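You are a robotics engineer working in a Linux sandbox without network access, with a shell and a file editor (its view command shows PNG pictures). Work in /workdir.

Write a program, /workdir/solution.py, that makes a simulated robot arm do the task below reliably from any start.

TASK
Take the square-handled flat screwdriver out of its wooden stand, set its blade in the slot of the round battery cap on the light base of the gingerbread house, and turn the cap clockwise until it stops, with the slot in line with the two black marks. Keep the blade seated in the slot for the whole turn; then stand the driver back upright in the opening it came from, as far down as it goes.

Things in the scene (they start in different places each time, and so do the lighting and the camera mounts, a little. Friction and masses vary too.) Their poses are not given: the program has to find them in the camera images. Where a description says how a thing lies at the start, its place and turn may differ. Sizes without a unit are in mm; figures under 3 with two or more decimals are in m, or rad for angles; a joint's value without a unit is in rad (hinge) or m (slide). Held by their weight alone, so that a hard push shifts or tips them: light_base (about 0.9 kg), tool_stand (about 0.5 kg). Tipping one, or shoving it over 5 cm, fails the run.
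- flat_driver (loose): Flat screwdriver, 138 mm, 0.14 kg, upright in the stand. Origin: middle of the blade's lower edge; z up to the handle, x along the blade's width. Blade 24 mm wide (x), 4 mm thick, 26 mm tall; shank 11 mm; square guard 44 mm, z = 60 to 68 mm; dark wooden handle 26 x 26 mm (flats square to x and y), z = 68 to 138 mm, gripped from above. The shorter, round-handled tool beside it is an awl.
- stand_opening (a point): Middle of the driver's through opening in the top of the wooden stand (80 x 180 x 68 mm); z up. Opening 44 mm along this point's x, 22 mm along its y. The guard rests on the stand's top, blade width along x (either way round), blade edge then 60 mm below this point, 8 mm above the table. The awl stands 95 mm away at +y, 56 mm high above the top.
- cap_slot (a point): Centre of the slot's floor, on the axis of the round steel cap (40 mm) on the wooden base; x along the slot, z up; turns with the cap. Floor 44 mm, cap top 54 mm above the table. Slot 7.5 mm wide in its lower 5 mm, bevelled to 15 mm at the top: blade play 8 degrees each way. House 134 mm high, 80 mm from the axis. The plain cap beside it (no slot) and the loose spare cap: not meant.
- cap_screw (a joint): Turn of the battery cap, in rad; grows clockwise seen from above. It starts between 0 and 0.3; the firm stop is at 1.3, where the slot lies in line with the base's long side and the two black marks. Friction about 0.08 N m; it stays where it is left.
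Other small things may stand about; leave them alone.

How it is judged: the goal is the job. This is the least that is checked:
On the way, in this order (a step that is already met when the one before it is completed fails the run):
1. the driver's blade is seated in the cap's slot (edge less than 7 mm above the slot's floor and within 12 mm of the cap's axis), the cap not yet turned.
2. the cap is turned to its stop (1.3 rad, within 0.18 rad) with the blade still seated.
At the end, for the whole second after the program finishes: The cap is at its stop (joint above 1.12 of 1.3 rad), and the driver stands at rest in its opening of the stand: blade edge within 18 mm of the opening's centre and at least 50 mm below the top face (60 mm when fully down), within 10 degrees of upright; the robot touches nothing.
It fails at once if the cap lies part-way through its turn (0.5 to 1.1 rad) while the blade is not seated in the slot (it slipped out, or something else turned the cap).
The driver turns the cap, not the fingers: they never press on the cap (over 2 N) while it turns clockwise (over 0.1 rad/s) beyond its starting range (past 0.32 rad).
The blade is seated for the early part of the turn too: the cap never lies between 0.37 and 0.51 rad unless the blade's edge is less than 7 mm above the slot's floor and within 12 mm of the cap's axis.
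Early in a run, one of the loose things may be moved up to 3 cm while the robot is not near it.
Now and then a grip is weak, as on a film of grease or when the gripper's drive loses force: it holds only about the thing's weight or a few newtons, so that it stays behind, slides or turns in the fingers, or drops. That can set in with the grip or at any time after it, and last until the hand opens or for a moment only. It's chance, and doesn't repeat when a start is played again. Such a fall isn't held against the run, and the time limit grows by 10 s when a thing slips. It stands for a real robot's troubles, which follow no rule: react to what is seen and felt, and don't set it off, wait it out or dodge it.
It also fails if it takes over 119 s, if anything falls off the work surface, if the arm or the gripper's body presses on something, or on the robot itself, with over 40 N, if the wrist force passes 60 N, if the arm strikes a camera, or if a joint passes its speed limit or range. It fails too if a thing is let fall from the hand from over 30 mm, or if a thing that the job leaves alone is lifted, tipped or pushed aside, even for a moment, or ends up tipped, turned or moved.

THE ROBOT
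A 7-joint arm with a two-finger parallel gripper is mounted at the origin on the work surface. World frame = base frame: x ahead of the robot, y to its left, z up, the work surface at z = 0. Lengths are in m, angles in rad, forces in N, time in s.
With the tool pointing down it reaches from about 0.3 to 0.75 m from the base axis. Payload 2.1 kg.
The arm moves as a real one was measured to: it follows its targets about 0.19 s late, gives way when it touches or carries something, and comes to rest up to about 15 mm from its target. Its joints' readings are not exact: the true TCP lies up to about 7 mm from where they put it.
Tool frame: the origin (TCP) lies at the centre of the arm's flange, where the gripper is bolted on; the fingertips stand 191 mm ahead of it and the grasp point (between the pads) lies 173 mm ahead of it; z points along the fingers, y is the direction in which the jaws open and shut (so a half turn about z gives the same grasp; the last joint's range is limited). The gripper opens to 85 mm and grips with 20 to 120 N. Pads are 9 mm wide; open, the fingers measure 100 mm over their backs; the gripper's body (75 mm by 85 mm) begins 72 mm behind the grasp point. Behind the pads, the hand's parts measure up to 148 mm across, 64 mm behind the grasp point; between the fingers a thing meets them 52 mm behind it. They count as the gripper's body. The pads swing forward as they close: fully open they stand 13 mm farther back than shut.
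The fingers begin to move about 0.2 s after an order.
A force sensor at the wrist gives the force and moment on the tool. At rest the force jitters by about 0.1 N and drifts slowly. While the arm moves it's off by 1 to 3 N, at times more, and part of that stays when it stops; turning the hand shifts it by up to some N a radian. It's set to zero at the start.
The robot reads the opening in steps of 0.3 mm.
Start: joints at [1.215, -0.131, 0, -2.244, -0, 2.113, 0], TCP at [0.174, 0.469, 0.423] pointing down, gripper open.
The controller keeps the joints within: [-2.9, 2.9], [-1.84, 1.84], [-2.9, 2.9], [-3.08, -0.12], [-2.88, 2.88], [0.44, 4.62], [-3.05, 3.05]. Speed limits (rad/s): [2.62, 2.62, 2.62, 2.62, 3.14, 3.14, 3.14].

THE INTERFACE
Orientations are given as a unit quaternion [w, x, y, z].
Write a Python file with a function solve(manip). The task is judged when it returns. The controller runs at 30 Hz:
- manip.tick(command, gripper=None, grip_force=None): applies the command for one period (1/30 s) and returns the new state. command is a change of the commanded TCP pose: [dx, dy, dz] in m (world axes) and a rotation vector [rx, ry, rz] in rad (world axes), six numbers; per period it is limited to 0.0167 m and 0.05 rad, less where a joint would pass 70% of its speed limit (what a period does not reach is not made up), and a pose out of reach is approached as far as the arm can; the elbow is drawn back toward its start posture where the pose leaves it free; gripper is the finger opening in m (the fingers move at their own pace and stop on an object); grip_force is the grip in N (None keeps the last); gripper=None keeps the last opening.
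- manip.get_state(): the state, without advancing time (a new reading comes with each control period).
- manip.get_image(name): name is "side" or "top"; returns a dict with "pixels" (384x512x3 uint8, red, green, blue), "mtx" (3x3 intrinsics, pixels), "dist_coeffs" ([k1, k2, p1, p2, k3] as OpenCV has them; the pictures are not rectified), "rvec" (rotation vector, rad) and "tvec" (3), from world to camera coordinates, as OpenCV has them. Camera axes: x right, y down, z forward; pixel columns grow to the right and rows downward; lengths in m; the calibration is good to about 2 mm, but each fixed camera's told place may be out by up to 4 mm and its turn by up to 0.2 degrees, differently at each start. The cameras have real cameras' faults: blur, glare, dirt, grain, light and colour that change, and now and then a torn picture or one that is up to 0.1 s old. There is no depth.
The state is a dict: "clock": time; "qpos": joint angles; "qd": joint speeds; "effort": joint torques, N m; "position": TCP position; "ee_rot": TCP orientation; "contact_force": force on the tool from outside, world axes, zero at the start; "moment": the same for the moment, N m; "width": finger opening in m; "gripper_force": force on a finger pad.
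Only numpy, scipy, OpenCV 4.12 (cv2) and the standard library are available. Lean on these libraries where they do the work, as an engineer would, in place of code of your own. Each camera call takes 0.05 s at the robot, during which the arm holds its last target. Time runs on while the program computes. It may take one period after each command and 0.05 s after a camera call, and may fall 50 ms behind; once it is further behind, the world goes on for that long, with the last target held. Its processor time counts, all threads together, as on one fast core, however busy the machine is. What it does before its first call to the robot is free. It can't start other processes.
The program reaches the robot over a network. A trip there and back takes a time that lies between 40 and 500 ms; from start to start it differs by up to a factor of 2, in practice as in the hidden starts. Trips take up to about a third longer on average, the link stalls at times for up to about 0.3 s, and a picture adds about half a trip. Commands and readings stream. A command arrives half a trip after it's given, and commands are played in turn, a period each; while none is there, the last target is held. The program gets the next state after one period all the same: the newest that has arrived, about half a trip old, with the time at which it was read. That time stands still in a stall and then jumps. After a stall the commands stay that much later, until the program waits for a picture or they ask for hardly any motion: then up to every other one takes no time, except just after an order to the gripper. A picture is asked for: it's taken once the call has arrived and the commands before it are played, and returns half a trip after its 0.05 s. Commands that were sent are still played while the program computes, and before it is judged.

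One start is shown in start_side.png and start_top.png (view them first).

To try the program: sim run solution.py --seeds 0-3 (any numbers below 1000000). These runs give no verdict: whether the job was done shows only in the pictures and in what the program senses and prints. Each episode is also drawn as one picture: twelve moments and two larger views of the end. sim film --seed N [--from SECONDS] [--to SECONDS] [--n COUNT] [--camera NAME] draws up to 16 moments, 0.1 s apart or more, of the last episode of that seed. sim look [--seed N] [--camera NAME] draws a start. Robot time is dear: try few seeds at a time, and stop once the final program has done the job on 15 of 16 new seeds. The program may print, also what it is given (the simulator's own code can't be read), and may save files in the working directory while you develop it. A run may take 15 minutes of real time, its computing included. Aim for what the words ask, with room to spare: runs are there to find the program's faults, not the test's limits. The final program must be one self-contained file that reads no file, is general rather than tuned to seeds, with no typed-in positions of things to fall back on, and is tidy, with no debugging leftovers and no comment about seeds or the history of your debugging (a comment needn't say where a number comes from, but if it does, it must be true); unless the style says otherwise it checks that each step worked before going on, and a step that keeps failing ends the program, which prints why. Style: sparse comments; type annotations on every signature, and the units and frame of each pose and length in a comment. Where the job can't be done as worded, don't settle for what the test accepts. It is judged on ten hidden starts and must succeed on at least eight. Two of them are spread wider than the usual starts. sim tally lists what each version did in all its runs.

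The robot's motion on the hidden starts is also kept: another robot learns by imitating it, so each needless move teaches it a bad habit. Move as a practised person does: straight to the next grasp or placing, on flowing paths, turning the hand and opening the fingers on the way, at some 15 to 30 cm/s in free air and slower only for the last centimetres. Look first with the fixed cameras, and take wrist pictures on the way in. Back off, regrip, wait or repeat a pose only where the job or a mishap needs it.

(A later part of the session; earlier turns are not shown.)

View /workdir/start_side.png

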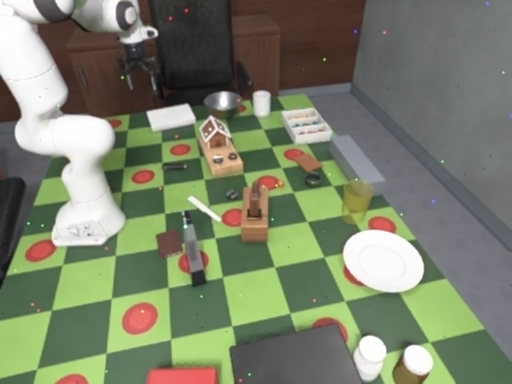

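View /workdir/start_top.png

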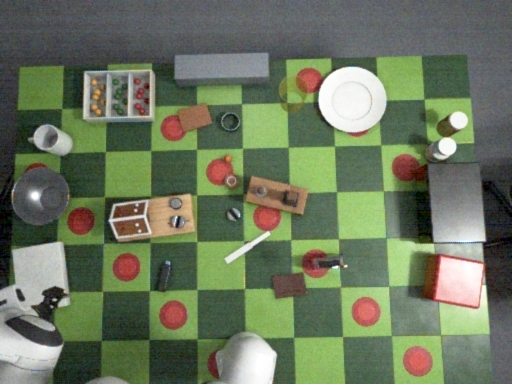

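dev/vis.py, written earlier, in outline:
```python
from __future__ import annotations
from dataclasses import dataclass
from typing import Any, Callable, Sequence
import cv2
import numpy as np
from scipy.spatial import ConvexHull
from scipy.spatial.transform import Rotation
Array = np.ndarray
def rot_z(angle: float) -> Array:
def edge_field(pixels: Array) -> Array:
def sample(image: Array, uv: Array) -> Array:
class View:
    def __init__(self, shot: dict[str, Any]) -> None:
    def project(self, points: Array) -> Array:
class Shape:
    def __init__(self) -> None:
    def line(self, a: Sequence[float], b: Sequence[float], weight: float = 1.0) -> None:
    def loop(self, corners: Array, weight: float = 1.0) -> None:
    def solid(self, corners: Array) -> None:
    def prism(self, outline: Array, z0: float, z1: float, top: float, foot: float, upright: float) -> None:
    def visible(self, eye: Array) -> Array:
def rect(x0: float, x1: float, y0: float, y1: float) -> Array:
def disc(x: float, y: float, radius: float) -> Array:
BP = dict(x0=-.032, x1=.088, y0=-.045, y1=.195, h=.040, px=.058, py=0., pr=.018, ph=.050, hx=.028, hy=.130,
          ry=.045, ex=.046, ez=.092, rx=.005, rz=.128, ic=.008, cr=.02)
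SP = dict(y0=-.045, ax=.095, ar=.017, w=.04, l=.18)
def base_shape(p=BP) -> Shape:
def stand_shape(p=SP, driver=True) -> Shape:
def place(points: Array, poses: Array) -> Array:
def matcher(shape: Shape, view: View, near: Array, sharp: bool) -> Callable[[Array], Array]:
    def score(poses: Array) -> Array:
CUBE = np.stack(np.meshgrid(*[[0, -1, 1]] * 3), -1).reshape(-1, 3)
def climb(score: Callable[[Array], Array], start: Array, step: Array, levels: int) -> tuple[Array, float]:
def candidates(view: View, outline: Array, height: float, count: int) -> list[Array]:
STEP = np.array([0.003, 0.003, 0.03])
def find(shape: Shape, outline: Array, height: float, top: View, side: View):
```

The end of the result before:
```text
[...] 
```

```bash
cd /workdir; cat > dev/t1.py <<'E'
import sys,pickle,time,numpy as np,cv2
sys.path.insert(0,'dev')
from vis import *
cv2.setNumThreads(1);np.set_printoptions(precision=3,suppress=True,linewidth=200)
B,S=base_shape(),stand_shape()
def one(s):
    d=pickle.load(open(f'data/l{s}.pkl','rb'));t0=time.time()
    top,side=View(d['top'][0]),View(d['side'][0]);o=[];txt=f'{s} '
    for sh,ol,h in((B,rect(-.032,.088,-.045,.195),.04),(S,rect(-.04,.04,-.045,.135),.068)):
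        r=find(sh,ol,h,top,side);p=r[0][3]
        other=max([x[0] for x in r if np.linalg.norm((x[3]-p)*[1,1,.1])>.02]+[0])
        a,qa,_=refine(sh,top,p);b,qb,_=refine(sh,side,a)
        o.append((a,b,qa,qb,r[0][0],other));txt+=f'| {a} q {qa:.2f} {qb:.2f} 2nd {other:.2f} d {((b-a)*1000).round(0)} '
    return o,txt+f'{time.time()-t0:.2f}'
from multiprocessing import Pool
R=Pool(4).map(one,range(120))
for r in R:print(r[1])
pickle.dump([r[0] for r in R],open('data/poses.pkl','wb'))
E
OMP_NUM_THREADS=1 python dev/t1.py
```

```text
0 | [ 0.517 -0.333 -0.479] q 0.74 0.65 2nd 0.79 d [ 1. -2.  3.] | [0.533 0.227 0.236] q 0.64 0.50 2nd 0.93 d [-1. -1.  0.] 0.62
1 | [0.613 0.162 0.449] q 0.74 0.53 2nd 0.77 d [  1.  -2. -25.] | [ 0.531 -0.341 -0.089] q 0.68 0.56 2nd 1.08 d [-1. -2. -7.] 0.51
2 | [ 0.552 -0.297 -0.405] q 0.74 0.67 2nd 0.70 d [ 2. -1. 18.] | [ 0.508  0.293 -0.438] q 0.54 0.52 2nd 0.83 d [ 1. -1.  8.] 0.45
3 | [0.529 0.219 0.091] q 0.56 0.56 2nd 0.86 d [  0.  -5. -25.] | [ 0.433 -0.206 -0.342] q 0.65 0.56 2nd 1.02 d [ 0. -1. -8.] 0.40
4 | [ 0.487 -0.36  -0.408] q 0.69 0.64 2nd 0.67 d [-1. -2. -3.] | [ 0.522  0.106 -0.324] q 0.67 0.48 2nd 1.01 d [ 0. -3.  5.] 0.41
5 | [ 0.533  0.086 -0.206] q 0.75 0.50 2nd 0.80 d [-0. -2.  0.] | [ 0.462 -0.196 -0.454] q 0.61 0.44 2nd 0.90 d [ 2. -3. 65.] 0.42
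6 | [ 0.589 -0.212 -0.121] q 0.70 0.61 2nd 0.88 d [ 1. -2.  8.] | [ 0.654  0.156 -0.17 ] q 0.52 0.50 2nd 0.80 d [ 0. -2.  0.] 0.51
7 | [ 0.532  0.088 -0.272] q 0.72 0.55 2nd 0.71 d [-0. -3.  5.] | [ 0.57  -0.157  0.319] q 0.67 0.50 2nd 0.95 d [ -0.  -2. -18.] 0.44
8 | [ 0.528 -0.211  0.294] q 0.82 0.63 2nd 0.75 d [ 1. -3. -5.] | [ 0.447  0.28  -0.131] q 0.71 0.46 2nd 0.97 d [ 0. -1. -3.] 0.48
9 | [0.444 0.277 0.294] q 0.41 0.55 2nd 0.65 d [  1.  -3. -23.] | [ 0.559 -0.25   0.415] q 0.53 0.53 2nd 0.88 d [ 0. -2.  3.] 0.48
10 | [ 0.441 -0.316 -0.342] q 0.76 0.60 2nd 0.80 d [-1. -2.  3.] | [0.631 0.224 0.347] q 0.65 0.50 2nd 0.99 d [ -0.  -2. -25.] 0.45
11 | [ 0.422 -0.396 -0.456] q 0.71 0.59 2nd 0.82 d [-1. -2.  0.] | [ 0.486  0.309 -0.365] q 0.52 0.47 2nd 0.81 d [  1.   1. -13.] 0.41
12 | [ 0.432  0.064 -0.324] q 0.71 0.55 2nd 0.83 d [ 1. -2. 20.] | [ 0.423 -0.213 -0.388] q 0.67 0.53 2nd 1.03 d [ 0. -2. 15.] 0.42
13 | [ 0.456  0.1   -0.228] q 0.74 0.60 2nd 0.88 d [ 1. -0.  8.] | [ 0.587 -0.25  -0.491] q 0.55 0.57 2nd 0.96 d [ 1. -2.  8.] 0.43
14 | [0.585 0.095 0.364] q 0.73 0.57 2nd 0.72 d [ -1.  -2. -25.] | [ 0.502 -0.357  0.216] q 0.62 0.55 2nd 0.97 d [-0. -3. -8.] 0.42
15 | [ 0.466 -0.373 -0.439] q 0.63 0.70 2nd 0.78 d [-2. -1. -8.] | [ 0.496  0.147 -0.152] q 0.68 0.43 2nd 0.94 d [-1. -3.  5.] 0.42
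16 | [ 0.541  0.002 -0.147] q 0.74 0.61 2nd 0.92 d [ 1. -2.  5.] | [ 0.459 -0.225  0.357] q 0.65 0.55 2nd 0.97 d [-0. -2. -5.] 0.44
17 | [ 0.542 -0.409 -0.13 ] q 0.77 0.61 2nd 0.80 d [-0. -2.  5.] | [0.55  0.167 0.105] q 0.63 0.46 2nd 0.86 d [-1. -2.  0.] 0.40
18 | [ 0.438  0.144 -0.405] q 0.52 0.51 2nd 0.71 d [ 2. -1. 25.] | [ 0.596 -0.345  0.064] q 0.39 0.47 2nd 0.67 d [-0. -1. 22.] 0.40
19 | [ 0.544  0.182 -0.434] q 0.75 0.60 2nd 0.82 d [ 0. -6. 20.] | [ 0.626 -0.255  0.045] q 0.66 0.61 2nd 1.03 d [  0.  -2. -10.] 0.41
20 | [0.486 0.151 0.028] q 0.75 0.53 2nd 0.93 d [0. 1. 0.] | [ 0.483 -0.192  0.484] q 0.64 0.53 2nd 0.94 d [ 0. -3. 15.] 0.40
21 | [ 0.436 -0.174 -0.409] q 0.76 0.54 2nd 0.74 d [ 1. -3.  8.] | [ 0.561  0.162 -0.393] q 0.67 0.45 2nd 0.91 d [ 0. -2.  5.] 0.41
22 | [0.568 0.234 0.155] q 0.66 0.58 2nd 0.81 d [ 1. -4. -5.] | [ 0.588 -0.401  0.334] q 0.67 0.59 2nd 0.99 d [-0. -3. -5.] 0.42
23 | [ 0.414 -0.161 -0.39 ] q 0.72 0.63 2nd 0.81 d [ 1. -3. 20.] | [ 0.591  0.193 -0.292] q 0.68 0.57 2nd 1.00 d [-0. -1. -3.] 0.42
24 | [0.457 0.084 0.015] q 0.78 0.59 2nd 0.97 d [ 2. -1. 15.] | [ 0.43  -0.196 -0.408] q 0.72 0.56 2nd 1.10 d [ 1. -1. 10.] 0.48
25 | [ 0.371 -0.298 -0.132] q 0.74 0.66 2nd 0.80 d [ 1. -2.  8.] | [0.522 0.06  0.282] q 0.60 0.48 2nd 0.90 d [ 0. -1. -5.] 0.41
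26 | [ 0.439 -0.427  0.221] q 0.79 0.53 2nd 0.74 d [ 1. -1.  5.] | [ 0.571  0.178 -0.327] q 0.65 0.58 2nd 1.03 d [ 0. -2.  0.] 0.39
27 | [ 0.48   0.245 -0.17 ] q 0.72 0.56 2nd 0.90 d [ -2. -11.   3.] | [ 0.496 -0.266 -0.297] q 0.69 0.59 2nd 1.06 d [-1. -1. -5.] 0.41
28 | [ 0.548 -0.238 -0.461] q 0.71 0.61 2nd 0.92 d [-1. -2.  3.] | [0.564 0.084 0.446] q 0.67 0.55 2nd 1.02 d [ 1. -2.  5.] 0.41
29 | [ 0.407 -0.183 -0.231] q 0.79 0.50 2nd 0.74 d [ 3. -2. 25.] | [ 0.573  0.065 -0.125] q 0.68 0.36 2nd 0.91 d [-1. -2.  8.] 0.43
30 | [ 0.538 -0.265  0.099] q 0.76 0.65 2nd 0.96 d [ 0. -1.  5.] | [ 0.459  0.285 -0.39 ] q 0.64 0.49 2nd 0.97 d [ 3.  6. -3.] 0.41
31 | [ 0.498  0.008 -0.026] q 0.71 0.41 2nd 0.76 d [ 1. -1.  8.] | [ 0.583 -0.362 -0.322] q 0.49 0.55 2nd 0.83 d [ -0.  -2. -10.] 0.42
32 | [ 0.561  0.277 -0.173] q 0.74 0.52 2nd 0.93 d [ 1. -2. 20.] | [ 0.481 -0.204  0.172] q 0.69 0.52 2nd 1.05 d [ -1.  -2. -10.] 0.42
33 | [ 0.542  0.212 -0.241] q 0.74 0.59 2nd 0.98 d [ -1. -12.  15.] | [ 0.625 -0.202  0.049] q 0.66 0.49 2nd 0.98 d [ -1.  -2. -13.] 0.54
34 | [ 0.508 -0.357  0.152] q 0.76 0.64 2nd 1.05 d [-1. -1. -5.] | [0.658 0.088 0.411] q 0.67 0.52 2nd 0.99 d [-1.  0.  3.] 0.64
35 | [0.597 0.038 0.451] q 0.74 0.57 2nd 0.72 d [ 1. -0. 10.] | [ 0.459 -0.371  0.418] q 0.69 0.56 2nd 1.05 d [-1. -2. -5.] 0.61
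36 | [ 0.504 -0.201 -0.099] q 0.69 0.65 2nd 0.78 d [ 1. -2. 12.] | [0.491 0.101 0.36 ] q 0.64 0.51 2nd 0.94 d [-1. -0. 10.] 0.56
37 | [0.49  0.203 0.216] q 0.48 0.55 2nd 0.73 d [ -2.  -5. -30.] | [ 0.552 -0.369 -0.438] q 0.53 0.59 2nd 0.96 d [-1. -1. -3.] 0.59
38 | [ 0.528 -0.227  0.132] q 0.75 0.62 2nd 1.02 d [ 0. -1.  0.] | [ 0.677  0.155 -0.005] q 0.68 0.45 2nd 0.92 d [ 1.  6. -3.] 0.49
39 | [ 0.513  0.077 -0.191] q 0.68 0.56 2nd 0.76 d [ 0. -4.  5.] | [ 0.469 -0.169 -0.266] q 0.53 0.57 2nd 0.92 d [  0.  -1. -10.] 0.41
40 | [ 0.52   0.197 -0.431] q 0.63 0.53 2nd 0.75 d [ 0. -1. 15.] | [ 0.503 -0.206 -0.157] q 0.69 0.59 2nd 1.13 d [-0. -2.  0.] 0.44
41 | [ 0.639 -0.199  0.332] q 0.63 0.62 2nd 0.67 d [ -0.  -3. -13.] | [0.522 0.11  0.094] q 0.62 0.56 2nd 0.92 d [-0. -1. -8.] 0.58
42 | [ 0.501 -0.264  0.2  ] q 0.73 0.53 2nd 0.67 d [ 1. -2.  3.] | [0.454 0.254 0.284] q 0.68 0.31 2nd 0.81 d [ -1.  -2. -23.] 0.50
43 | [ 0.454 -0.327  0.344] q 0.79 0.63 2nd 0.85 d [ 1. -2.  0.] | [ 0.511  0.142 -0.236] q 0.67 0.57 2nd 1.05 d [-0. -3. 13.] 0.50
44 | [ 0.488 -0.251  0.469] q 0.77 0.50 2nd 0.83 d [ 1. -1.  3.] | [ 0.51   0.113 -0.16 ] q 0.65 0.48 2nd 0.99 d [ 0. -1. 18.] 0.54
45 | [ 0.477 -0.418  0.317] q 0.78 0.64 2nd 0.96 d [ 0. -2.  5.] | [0.539 0.128 0.089] q 0.63 0.50 2nd 0.93 d [  0.  -1. -25.] 0.50
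46 | [ 0.481 -0.341  0.126] q 0.77 0.61 2nd 0.78 d [ 0. -1.  0.] | [0.498 0.164 0.282] q 0.68 0.49 2nd 0.94 d [ 1.  0. -5.] 0.55
47 | [ 0.394 -0.373 -0.393] q 0.82 0.65 2nd 0.92 d [ 2. -3. 18.] | [0.466 0.201 0.35 ] q 0.69 0.53 2nd 1.01 d [-2. -3. 18.] 0.43
48 | [ 0.433 -0.335  0.198] q 0.79 0.62 2nd 0.82 d [ 3. -0. 20.] | [0.568 0.23  0.025] q 0.67 0.48 2nd 0.96 d [ -2.  -2. -20.] 0.44
49 | [ 0.467 -0.324  0.131] q 0.78 0.58 2nd 0.78 d [ 1. -2.  5.] | [0.596 0.133 0.492] q 0.65 0.44 2nd 0.95 d [ -3.  -5. -38.] 0.54
50 | [ 0.544 -0.208  0.479] q 0.78 0.59 2nd 0.78 d [  0.  -2. -13.] | [0.464 0.177 0.059] q 0.70 0.46 2nd 0.99 d [-1.  1. -3.] 0.67
51 | [ 0.463  0.256 -0.263] q 0.74 0.52 2nd 0.93 d [ 0. -3.  8.] | [ 0.595 -0.231  0.233] q 0.71 0.57 2nd 1.12 d [-1. -2. 15.] 0.61
52 | [ 0.475  0.193 -0.489] q 0.80 0.60 2nd 0.92 d [ 1. -1. 28.] | [ 0.448 -0.315 -0.479] q 0.68 0.59 2nd 1.07 d [-1. -3.  0.] 0.54
53 | [0.422 0.123 0.131] q 0.77 0.60 2nd 0.91 d [ 0. -1.  0.] | [ 0.479 -0.207  0.015] q 0.72 0.57 2nd 1.10 d [ -1.  -5. -30.] 0.65
54 | [0.529 0.106 0.076] q 0.63 0.52 2nd 0.82 d [ 1. -4. 10.] | [ 0.443 -0.306 -0.35 ] q 0.62 0.63 2nd 1.07 d [  1.  -2. -10.] 0.58
55 | [ 0.544  0.263 -0.261] q 0.72 0.50 2nd 0.88 d [ 0. -7. 25.] | [ 0.652 -0.215  0.454] q 0.68 0.47 2nd 0.99 d [ 0. -3. -3.] 0.42
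56 | [ 0.477 -0.264  0.228] q 0.74 0.62 2nd 0.76 d [ 1. -2.  3.] | [ 0.561  0.174 -0.132] q 0.67 0.57 2nd 1.02 d [ 0. -1.  0.] 0.62
57 | [ 0.434 -0.249 -0.157] q 0.78 0.63 2nd 0.83 d [ 0. -2.  3.] | [0.642 0.176 0.226] q 0.62 0.47 2nd 0.89 d [ -1.  -2. -23.] 0.53
58 | [ 0.505  0.225 -0.284] q 0.74 0.50 2nd 0.79 d [ 1. -2. 18.] | [ 0.548 -0.309 -0.352] q 0.67 0.50 2nd 0.94 d [ 1. -1.  8.] 0.57
59 | [ 0.507  0.184 -0.115] q 0.71 0.57 2nd 0.77 d [ -3. -14.   0.] | [ 0.55  -0.316  0.476] q 0.60 0.54 2nd 0.96 d [ -1.  -4. -23.] 0.57
60 | [0.598 0.253 0.491] q 0.79 0.55 2nd 0.60 d [ 0. -2. -3.] | [ 0.585 -0.338  0.494] q 0.69 0.58 2nd 1.04 d [  0.  -2. -10.] 0.46
61 | [0.463 0.176 0.212] q 0.77 0.59 2nd 0.94 d [ -0.  -4. -18.] | [ 0.585 -0.244  0.446] q 0.73 0.56 2nd 1.08 d [ -0.  -2. -13.] 0.47
62 | [ 0.513  0.286 -0.208] q 0.73 0.53 2nd 0.82 d [ 2.  1. 12.] | [ 0.594 -0.347  0.373] q 0.70 0.54 2nd 1.01 d [-0. -1.  5.] 0.42
63 | [0.603 0.232 0.009] q 0.66 0.49 2nd 0.74 d [ -0.  -8. -15.] | [ 0.534 -0.256 -0.213] q 0.68 0.52 2nd 1.03 d [ -0.  -2. -10.] 0.46
64 | [ 0.405  0.229 -0.165] q 0.70 0.50 2nd 0.85 d [ -1. -17.  10.] | [ 0.479 -0.196  0.125] q 0.71 0.51 2nd 1.06 d [ -1.  -1. -28.] 0.43
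65 | [ 0.415  0.111 -0.266] q 0.72 0.60 2nd 0.91 d [ 1. -1. 18.] | [ 0.575 -0.258 -0.461] q 0.58 0.54 2nd 0.93 d [-1. -1. -8.] 0.41
66 | [0.475 0.08  0.129] q 0.76 0.58 2nd 0.87 d [ 1. -3.  0.] | [ 0.453 -0.172 -0.066] q 0.71 0.62 2nd 1.10 d [ 3. -1. 20.] 0.39
67 | [ 0.456  0.183 -0.192] q 0.80 0.54 2nd 0.91 d [1. 0. 7.] | [ 0.587 -0.402 -0.135] q 0.67 0.52 2nd 1.08 d [-0. -3. -3.] 0.42
68 | [ 0.52  -0.247  0.131] q 0.79 0.53 2nd 0.71 d [ 0. -1.  0.] | [0.563 0.307 0.022] q 0.72 0.35 2nd 0.88 d [ -1.  -1. -15.] 0.42
69 | [0.606 0.148 0.238] q 0.68 0.54 2nd 0.71 d [ -0.  -1. -13.] | [ 0.61  -0.376  0.096] q 0.56 0.61 2nd 0.97 d [ -1.  -2. -12.] 0.42
70 | [ 0.495 -0.241  0.471] q 0.73 0.67 2nd 1.07 d [ 1. -2. -8.] | [ 0.627  0.162 -0.501] q 0.62 0.47 2nd 0.87 d [ 0. -0. -3.] 0.42
71 | [ 0.432 -0.273  0.14 ] q 0.81 0.41 2nd 0.77 d [-1. -2. -5.] | [ 0.593  0.078 -0.302] q 0.63 0.41 2nd 0.86 d [ 1.  1. 35.] 0.43
72 | [ 0.494  0.14  -0.378] q 0.71 0.51 2nd 0.84 d [ 1. -2.  0.] | [ 0.461 -0.252 -0.44 ] q 0.56 0.51 2nd 0.94 d [  2.  -1. -13.] 0.41
73 | [0.537 0.031 0.494] q 0.76 0.62 2nd 0.90 d [ -0.  -2. -15.] | [ 0.582 -0.237 -0.329] q 0.64 0.58 2nd 1.00 d [-0. -1.  3.] 0.40
74 | [0.61  0.088 0.177] q 0.67 0.44 2nd 0.67 d [ 0. -3.  3.] | [ 0.616 -0.177  0.251] q 0.65 0.44 2nd 0.89 d [ -0.  -2. -15.] 0.41
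75 | [ 0.502 -0.335  0.185] q 0.77 0.65 2nd 0.79 d [ 1. -2.  3.] | [0.467 0.209 0.439] q 0.72 0.54 2nd 1.06 d [-1.  0.  5.] 0.42
76 | [0.428 0.03  0.152] q 0.73 0.59 2nd 0.83 d [ 1. -2.  3.] | [0.857 0.318 1.603] q 0.32 0.29 2nd 0.58 d [ -2.  13. -52.] 0.44
77 | [ 0.474  0.067 -0.162] q 0.71 0.58 2nd 0.93 d [ 0. -1.  3.] | [ 0.477 -0.231 -0.398] q 0.69 0.57 2nd 1.09 d [ 1. -2. -3.] 0.42
78 | [0.466 0.06  0.337] q 0.67 0.57 2nd 0.76 d [ 2. -0. 25.] | [ 0.541 -0.232 -0.172] q 0.68 0.58 2nd 1.07 d [-0. -1.  3.] 0.42
79 | [ 0.455  0.262 -0.459] q 0.75 0.63 2nd 0.85 d [ 1. -2. 20.] | [ 0.449 -0.288 -0.124] q 0.68 0.59 2nd 1.07 d [-1. -2. -7.] 0.40
80 | [0.601 0.157 0.096] q 0.73 0.58 2nd 0.75 d [ 0. -2. -5.] | [ 0.518 -0.341  0.278] q 0.66 0.44 2nd 0.92 d [ 0. -2. -8.] 0.40
81 | [0.616 0.21  0.116] q 0.74 0.57 2nd 0.92 d [ 0. -8. -7.] | [ 0.476 -0.376 -0.398] q 0.63 0.63 2nd 1.05 d [-0. -2. -5.] 0.41
82 | [ 0.526 -0.358  0.261] q 0.71 0.58 2nd 0.77 d [ 1. -1.  5.] | [0.519 0.244 0.218] q 0.66 0.42 2nd 0.87 d [ -1.  -1. -15.] 0.41
83 | [ 0.545 -0.281 -0.18 ] q 0.72 0.61 2nd 0.74 d [ 0. -2.  3.] | [ 0.445  0.241 -0.084] q 0.69 0.59 2nd 1.03 d [ 0. -2. -3.] 0.40
84 | [ 0.637 -0.206  0.39 ] q 0.79 0.56 2nd 0.79 d [ -0.  -2. -13.] | [ 0.531  0.315 -0.218] q 0.68 0.47 2nd 0.99 d [-1. -1.  3.] 0.41
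85 | [ 0.602  0.089 -0.019] q 0.74 0.62 2nd 0.89 d [  1.  -3. -12.] | [ 0.551 -0.374  0.16 ] q 0.69 0.57 2nd 1.04 d [ 0. -2.  5.] 0.40
86 | [ 0.487 -0.209 -0.125] q 0.71 0.55 2nd 0.83 d [ 1. -1. 18.] | [ 0.497  0.316 -0.359] q 0.62 0.46 2nd 0.89 d [ 0. -1. 13.] 0.41
87 | [ 0.504  0.038 -0.019] q 0.71 0.62 2nd 0.92 d [ 1. -2. 15.] | [ 0.438 -0.296 -0.003] q 0.63 0.60 2nd 1.08 d [-1. -4. 12.] 0.41
88 | [0.572 0.075 0.195] q 0.72 0.58 2nd 0.89 d [  0.  -2. -20.] | [ 0.576 -0.209 -0.192] q 0.56 0.54 2nd 0.92 d [ -1.  -2. -10.] 0.43
89 | [ 0.398  0.178 -0.474] q 0.74 0.56 2nd 0.78 d [ 2. -2. 30.] | [ 0.522 -0.153  0.157] q 0.68 0.48 2nd 0.94 d [-1. -1.  0.] 0.43
90 | [ 0.502 -0.299 -0.074] q 0.78 0.67 2nd 0.82 d [ 0. -3.  3.] | [0.539 0.07  0.347] q 0.61 0.49 2nd 0.91 d [ 0. -1.  0.] 0.41
91 | [ 0.513 -0.32  -0.206] q 0.72 0.64 2nd 0.80 d [ 0. -2. 12.] | [0.5   0.19  0.398] q 0.60 0.47 2nd 0.92 d [-1. -3. -8.] 0.42
92 | [ 0.416  0.074 -0.162] q 0.75 0.49 2nd 0.80 d [-1. -3. -3.] | [ 0.436 -0.389 -0.506] q 0.65 0.56 2nd 1.08 d [-0. -2. 10.] 0.41
93 | [ 0.419  0.191 -0.054] q 0.75 0.55 2nd 0.96 d [ -2. -14. -12.] | [ 0.638 -0.215 -0.068] q 0.70 0.59 2nd 1.11 d [ -1.  -2. -17.] 0.41
94 | [ 0.577  0.102 -0.446] q 0.75 0.51 2nd 0.88 d [ 1. -3. 30.] | [ 0.524 -0.172  0.39 ] q 0.65 0.33 2nd 0.81 d [-0. -3.  8.] 0.48
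95 | [ 0.474  0.15  -0.115] q 0.77 0.54 2nd 0.83 d [1. 2. 3.] | [ 0.48  -0.146  0.279] q 0.69 0.46 2nd 0.91 d [ 1. -2. -3.] 0.51
96 | [ 0.485 -0.229 -0.005] q 0.79 0.59 2nd 0.77 d [ 1. -1. 15.] | [0.531 0.263 0.446] q 0.55 0.42 2nd 0.84 d [ -3.  -0. -15.] 0.44
97 | [ 0.464 -0.28   0.486] q 0.78 0.61 2nd 0.95 d [ 1. -1.  0.] | [ 0.577  0.23  -0.459] q 0.68 0.56 2nd 1.04 d [ 1. -2.  3.] 0.43
98 | [ 0.562  0.089 -0.206] q 0.77 0.58 2nd 0.89 d [ 0. -4.  0.] | [ 0.576 -0.223 -0.459] q 0.67 0.52 2nd 1.01 d [ 0. -0. -3.] 0.51
99 | [0.58  0.098 0.479] q 0.77 0.64 2nd 0.79 d [  0.  -4. -15.] | [ 0.593 -0.246  0.059] q 0.69 0.56 2nd 1.08 d [-1. -2. -8.] 0.54
100 | [ 0.511 -0.185 -0.449] q 0.74 0.57 2nd 0.74 d [ 1. -2. 10.] | [0.519 0.299 0.411] q 0.53 0.36 2nd 0.70 d [ -1.  -1. -50.] 0.40
101 | [0.402 0.174 0.099] q 0.73 0.60 2nd 0.91 d [1. 1. 5.] | [ 0.62  -0.303 -0.142] q 0.55 0.60 2nd 0.92 d [-0. -2. -5.] 0.40
102 | [ 0.373 -0.368 -0.201] q 0.69 0.67 2nd 0.80 d [ 0. -2.  2.] | [0.575 0.221 0.064] q 0.69 0.54 2nd 1.02 d [-0.  1. -8.] 0.41
103 | [0.499 0.202 0.365] q 0.72 0.55 2nd 0.83 d [ 1.  0. -5.] | [ 0.528 -0.234  0.175] q 0.71 0.49 2nd 0.98 d [ -0.  -1. -27.] 0.48
104 | [ 0.539 -0.278  0.368] q 0.81 0.43 2nd 0.82 d [  1.  -2. -30.] | [ 0.452  0.092 -0.106] q 0.74 0.51 2nd 1.07 d [0. 1. 5.] 0.40
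105 | [ 0.55  -0.18   0.015] q 0.51 0.50 2nd 0.63 d [ 1. -1. -3.] | [0.472 0.174 0.041] q 0.58 0.53 2nd 0.88 d [ -1.  -3. -25.] 0.39
106 | [ 0.511  0.099 -0.246] q 0.81 0.54 2nd 0.91 d [ 0. -2.  8.] | [ 0.569 -0.295  0.182] q 0.72 0.54 2nd 1.08 d [-1. -1.  0.] 0.42
107 | [ 0.47  -0.357  0.243] q 0.68 0.64 2nd 0.95 d [ 1. -1.  5.] | [0.478 0.067 0.489] q 0.65 0.49 2nd 0.95 d [ 2. -2. -3.] 0.39
108 | [ 0.427 -0.275 -0.147] q 0.75 0.68 2nd 0.86 d [ 0. -2.  3.] | [0.441 0.095 0.388] q 0.68 0.56 2nd 0.96 d [ -1.  -1. -15.] 0.39
109 | [ 0.434  0.062 -0.165] q 0.74 0.63 2nd 0.84 d [ 1. -1.  5.] | [ 0.501 -0.36   0.02 ] q 0.64 0.59 2nd 1.02 d [  1.  -2. -12.] 0.39
110 | [0.588 0.099 0.005] q 0.62 0.60 2nd 0.72 d [  1.  -1. -12.] | [ 0.532 -0.214  0.195] q 0.54 0.59 2nd 0.91 d [ -0.  -4. -12.] 0.40
111 | [ 0.474 -0.245  0.162] q 0.81 0.63 2nd 0.77 d [ 0. -3.  0.] | [0.642 0.082 0.464] q 0.65 0.46 2nd 0.95 d [ 0. -0.  3.] 0.42
112 | [ 0.577 -0.139 -0.474] q 0.73 0.58 2nd 0.82 d [-1. -2.  0.] | [ 0.583  0.147 -0.253] q 0.64 0.61 2nd 1.04 d [ 1. -0. 20.] 0.41
113 | [ 0.45  -0.415  0.117] q 0.76 0.66 2nd 0.96 d [ 0. -2.  3.] | [ 0.631  0.177 -0.324] q 0.65 0.52 2nd 0.96 d [ 0. -1.  0.] 0.47
114 | [0.419 0.192 0.207] q 0.78 0.52 2nd 0.86 d [ 2. -2. -3.] | [ 0.447 -0.413  0.01 ] q 0.72 0.43 2nd 1.03 d [-1. -2. -3.] 0.40
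115 | [0.51  0.029 0.314] q 0.66 0.61 2nd 0.93 d [ 0. -3.  8.] | [ 0.529 -0.218 -0.096] q 0.48 0.60 2nd 0.92 d [ -1.  -2. -20.] 0.45
116 | [ 0.603  0.197 -0.015] q 0.40 0.60 2nd 0.68 d [  1.  -4. -15.] | [ 0.48  -0.163 -0.003] q 0.47 0.51 2nd 0.87 d [-0. -0. 22.] 0.40
117 | [ 0.481 -0.359 -0.137] q 0.75 0.65 2nd 0.96 d [ 0. -1.  8.] | [ 0.428  0.28  -0.111] q 0.65 0.47 2nd 0.87 d [ -1.  -2. -18.] 0.40
118 | [ 0.6    0.083 -0.274] q 0.66 0.56 2nd 0.74 d [ 0. -5.  5.] | [ 0.619 -0.243  0.431] q 0.62 0.55 2nd 0.98 d [ 2. -3.  0.] 0.40
119 | [ 0.453 -0.317 -0.349] q 0.71 0.66 2nd 0.77 d [-1. -2.  3.] | [ 0.553  0.113 -0.484] q 0.65 0.46 2nd 0.94 d [ 2. -1.  0.] 0.46
```

```bash
cd /workdir; cat > dev/t2.py <<'E'
import sys,pickle,numpy as np,cv2
sys.path.insert(0,'dev')
from vis import *
PO=pickle.load(open('data/poses.pkl','rb'))
def avg(k,cam,fn,shape):
    acc=0;n=0
    for s in range(120):
        if PO[s][k][2]<.62:continue
        v=VV[s][cam];p=PO[s][k][0]
        im=sample(v.pixels.astype(np.float32),v.project(place(fn.reshape(-1,3),p[None])[0]).reshape(*fn.shape[:2],2));acc=acc+im/im.mean();n+=1
    return np.clip(acc/n*120,0,255).astype(np.uint8)[...,::-1]
VV=[]
for s in range(120):
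    d=pickle.load(open(f'data/l{s}.pkl','rb'));VV.append({c:View(d[c][0]) for c in('top','side')})
def g(z):
    X,Y=np.meshgrid(np.arange(-.06,.11,.0005),np.arange(.22,-.07,-.0005));return np.stack([X,Y,0*X+z],-1)
def gr(im):
    im=im.copy()
    for x in range(-60,110,20):
        for y in range(-60,220,20):cv2.circle(im,((x+60)*2,(220-y)*2),1 if x or y else 3,(255,0,0),-1)
    return im
r1=[gr(avg(0,'top',g(z),0)) for z in(.04,.054,.09,.13)]+[gr(avg(1,'top',g(.068),0))]
r2=[gr(avg(0,'side',g(z),0)) for z in(.04,.054,.09,.13)]+[gr(avg(1,'side',g(.068),0))]
cv2.imwrite('/tmp/a.png',np.vstack([np.hstack(r1),np.hstack(r2)]))
cv2.imwrite('/tmp/b.png',np.hstack([cv2.imread(f'looks/{c}_76.png') for c in('top','side')]))
E
python dev/t2.py
```

View /tmp/a.png

View /tmp/b.png

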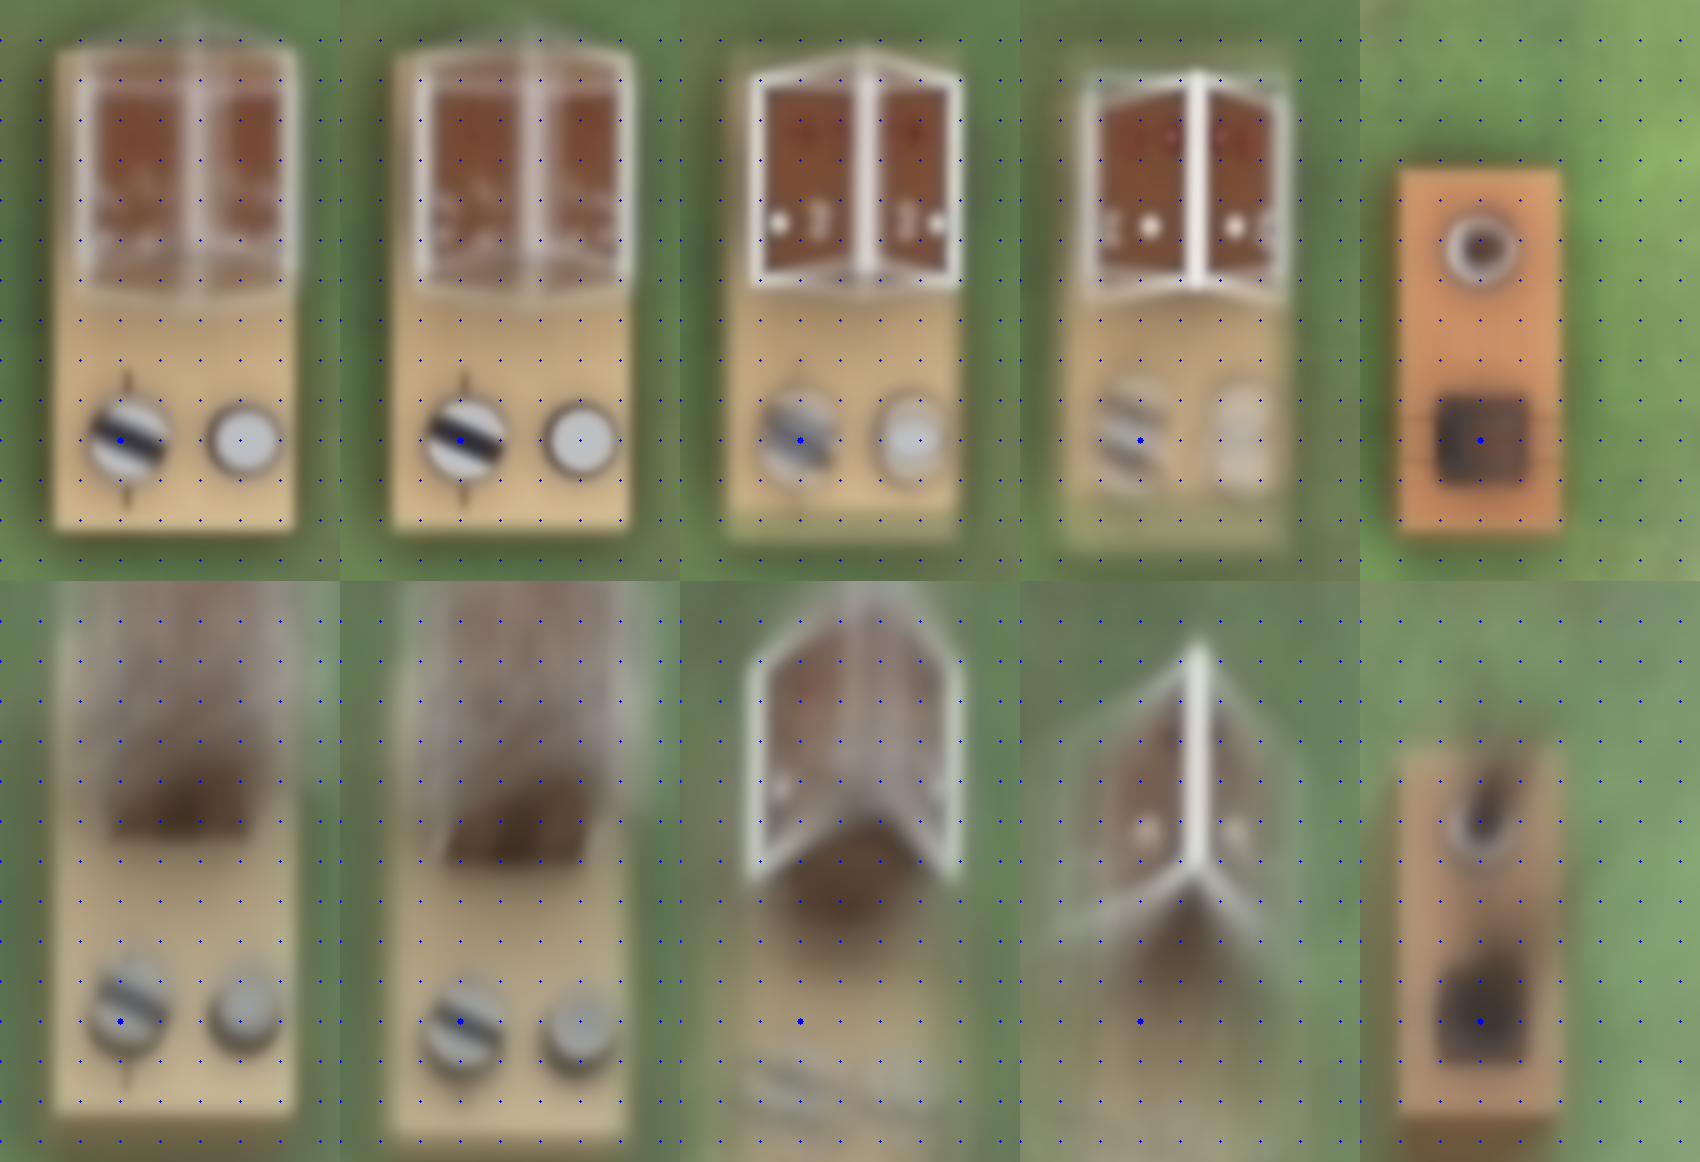

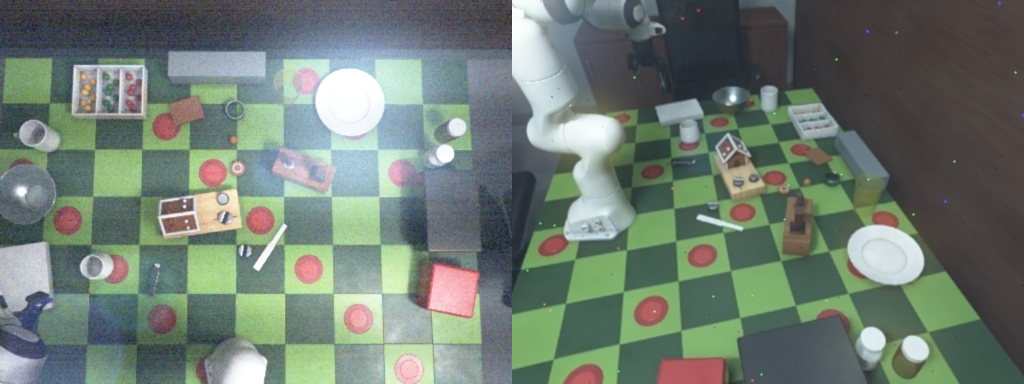

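```bash
cd /workdir; cat > dev/t3.py <<'E'
import sys,pickle,numpy as np,cv2
sys.path.insert(0,'dev')
from vis import *
import vis
cv2.setNumThreads(1)
PO=pickle.load(open('data/poses.pkl','rb'))
SS=[s for s in range(0,120,2) if s!=76]
VV={}
for s in SS:
    d=pickle.load(open(f'data/l{s}.pkl','rb'));VV[s]=[View(d[c][0]) for c in('top','side')]
def bs(p):
    s=Shape()
    s.prism(rect(p['x0'], p['x1'], p['y0'], p['y1']), 0, p['h'], 1, 0.5, 0.5)
    s.prism(disc(0, 0, p['cr']), p['h'], 0.054, 2, 1, 0)
    s.prism(disc(p['px'], p['py'], p['pr']), p['h'], p['ph'], 2, 1, 0)
    hx, hy = p['hx'], p['hy']
    s.prism(rect(hx - p['wx'], hx + p['wx'], hy - p['wy'], hy + p['wy']), p['h'], 0.085, 0, 0.5, 0)
    roof = []
    for side in (-1, 1):
        panel = np.array([[hx + side * x, hy + y, z] for x, y, z in
                          ((p['rx'], -p['ry'], p['rz']), (p['ex'], -p['ry'], p['ez']), (p['ex'], p['ry'], p['ez']), (p['rx'], p['ry'], p['rz']))])
        s.loop(panel, 1)
        roof.append(panel)
    s.solid(np.vstack(roof) - [0, 0, 0.001])
    return s
def ss(p):
    s = Shape()
    s.prism(rect(-p['w'], p['w'], p['y0'], p['y1']), 0, p['h'], 1, 0.5, 0.5)
    s.prism(disc(0, p['ax'], p['ar']), 0.068, p['ah'], 1, 0, 0)
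    s.prism(disc(0, p['ax'], p['hr']), p['ah'], 0.124, 0.5, 0, 0)
    s.prism(rect(-.022, .022, -.022, .022), 0.068, 0.076, 0.7, 0.5, 0)
    s.prism(rect(-.013, .013, -.013, .013), 0.076, 0.146, 0.5, 0, 0.5)
    return s
def job(k):
    if k==0:
        p=dict(BP,x0=-.035,x1=.085,px=.06,hx=.025,wx=.036,wy=.04,h=.038);f=bs;sh=.003
    else: p=dict(w=.04,y0=-.045,y1=.135,h=.068,ax=.095,ar=.017,ah=.072,hr=.01);f=ss;sh=0
    poses={s:PO[s][k][0]+sh*np.array([np.cos(PO[s][k][0][2]),np.sin(PO[s][k][0][2]),0]) for s in SS}
    for it in range(4):
        S=f(p)
        for s in SS:
            m=[matcher(S,v,poses[s],True) for v in VV[s]]
            poses[s],_=climb(lambda q:m[0](q)+m[1](q),poses[s],STEP/3,3)
        def tot(p):
            S=f(p);return np.mean([matcher(S,v,poses[s],True)(poses[s][None])[0] for s in SS for v in VV[s]])
        for key in p:
            o=np.array([-2,-1,0,1,2])*.0008;y=[tot(dict(p,**{key:p[key]+d})) for d in o];c=np.polyfit(o,y,2)
            p[key]+=np.clip(-c[1]/2/c[0],-.002,.002) if c[0]<0 else o[np.argmax(y)]
        print(k,tot(p),{a:round(float(b)*1000,1) for a,b in p.items()},flush=True)
from multiprocessing import Pool
Pool(2).map(job,[0,1])
E
OMP_NUM_THREADS=1 python dev/t3.py
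```

```text
1 1.3230637673902796 {'w': 40.0, 'y0': -45.0, 'y1': 135.5, 'h': 67.1, 'ax': 94.7, 'ar': 19.0, 'ah': 71.5, 'hr': 12.0}
1 1.3312827061512191 {'w': 40.0, 'y0': -44.9, 'y1': 135.5, 'h': 66.8, 'ax': 95.1, 'ar': 18.6, 'ah': 70.2, 'hr': 13.6}
0 1.8131273241629235 {'x0': -35.2, 'x1': 85.3, 'y0': -44.9, 'y1': 194.7, 'h': 37.9, 'px': 61.8, 'py': 2.0, 'pr': 16.0, 'ph': 49.1, 'hx': 25.0, 'hy': 130.0, 'ry': 45.5, 'ex': 45.5, 'ez': 90.0, 'rx': 5.8, 'rz': 130.0, 'ic': 6.4, 'cr': 20.5, 'wx': 36.2, 'wy': 38.0}
1 1.3325744273155733 {'w': 40.0, 'y0': -44.8, 'y1': 135.7, 'h': 67.0, 'ax': 95.2, 'ar': 18.3, 'ah': 69.6, 'hr': 15.5}
1 1.3328568567104155 {'w': 40.0, 'y0': -44.7, 'y1': 135.7, 'h': 66.7, 'ax': 95.6, 'ar': 18.3, 'ah': 69.0, 'hr': 14.8}
0 1.851946263190971 {'x0': -34.8, 'x1': 85.6, 'y0': -44.6, 'y1': 195.0, 'h': 37.6, 'px': 60.3, 'py': 1.2, 'pr': 14.0, 'ph': 49.8, 'hx': 24.9, 'hy': 130.1, 'ry': 45.5, 'ex': 45.3, 'ez': 88.0, 'rx': 5.8, 'rz': 130.6, 'ic': 6.4, 'cr': 20.4, 'wx': 36.1, 'wy': 36.0}
0 1.8596159505419374 {'x0': -34.8, 'x1': 85.7, 'y0': -44.4, 'y1': 195.2, 'h': 37.4, 'px': 59.6, 'py': 0.5, 'pr': 14.0, 'ph': 50.9, 'hx': 24.9, 'hy': 130.2, 'ry': 45.5, 'ex': 45.2, 'ez': 87.0, 'rx': 5.8, 'rz': 130.5, 'ic': 4.8, 'cr': 20.3, 'wx': 35.7, 'wy': 35.9}
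0 1.8615809627259259 {'x0': -34.8, 'x1': 85.7, 'y0': -44.4, 'y1': 195.2, 'h': 37.3, 'px': 59.3, 'py': 0.2, 'pr': 14.2, 'ph': 51.2, 'hx': 24.9, 'hy': 130.3, 'ry': 45.5, 'ex': 45.2, 'ez': 86.8, 'rx': 5.8, 'rz': 130.3, 'ic': 3.2, 'cr': 20.3, 'wx': 35.7, 'wy': 35.9}
```

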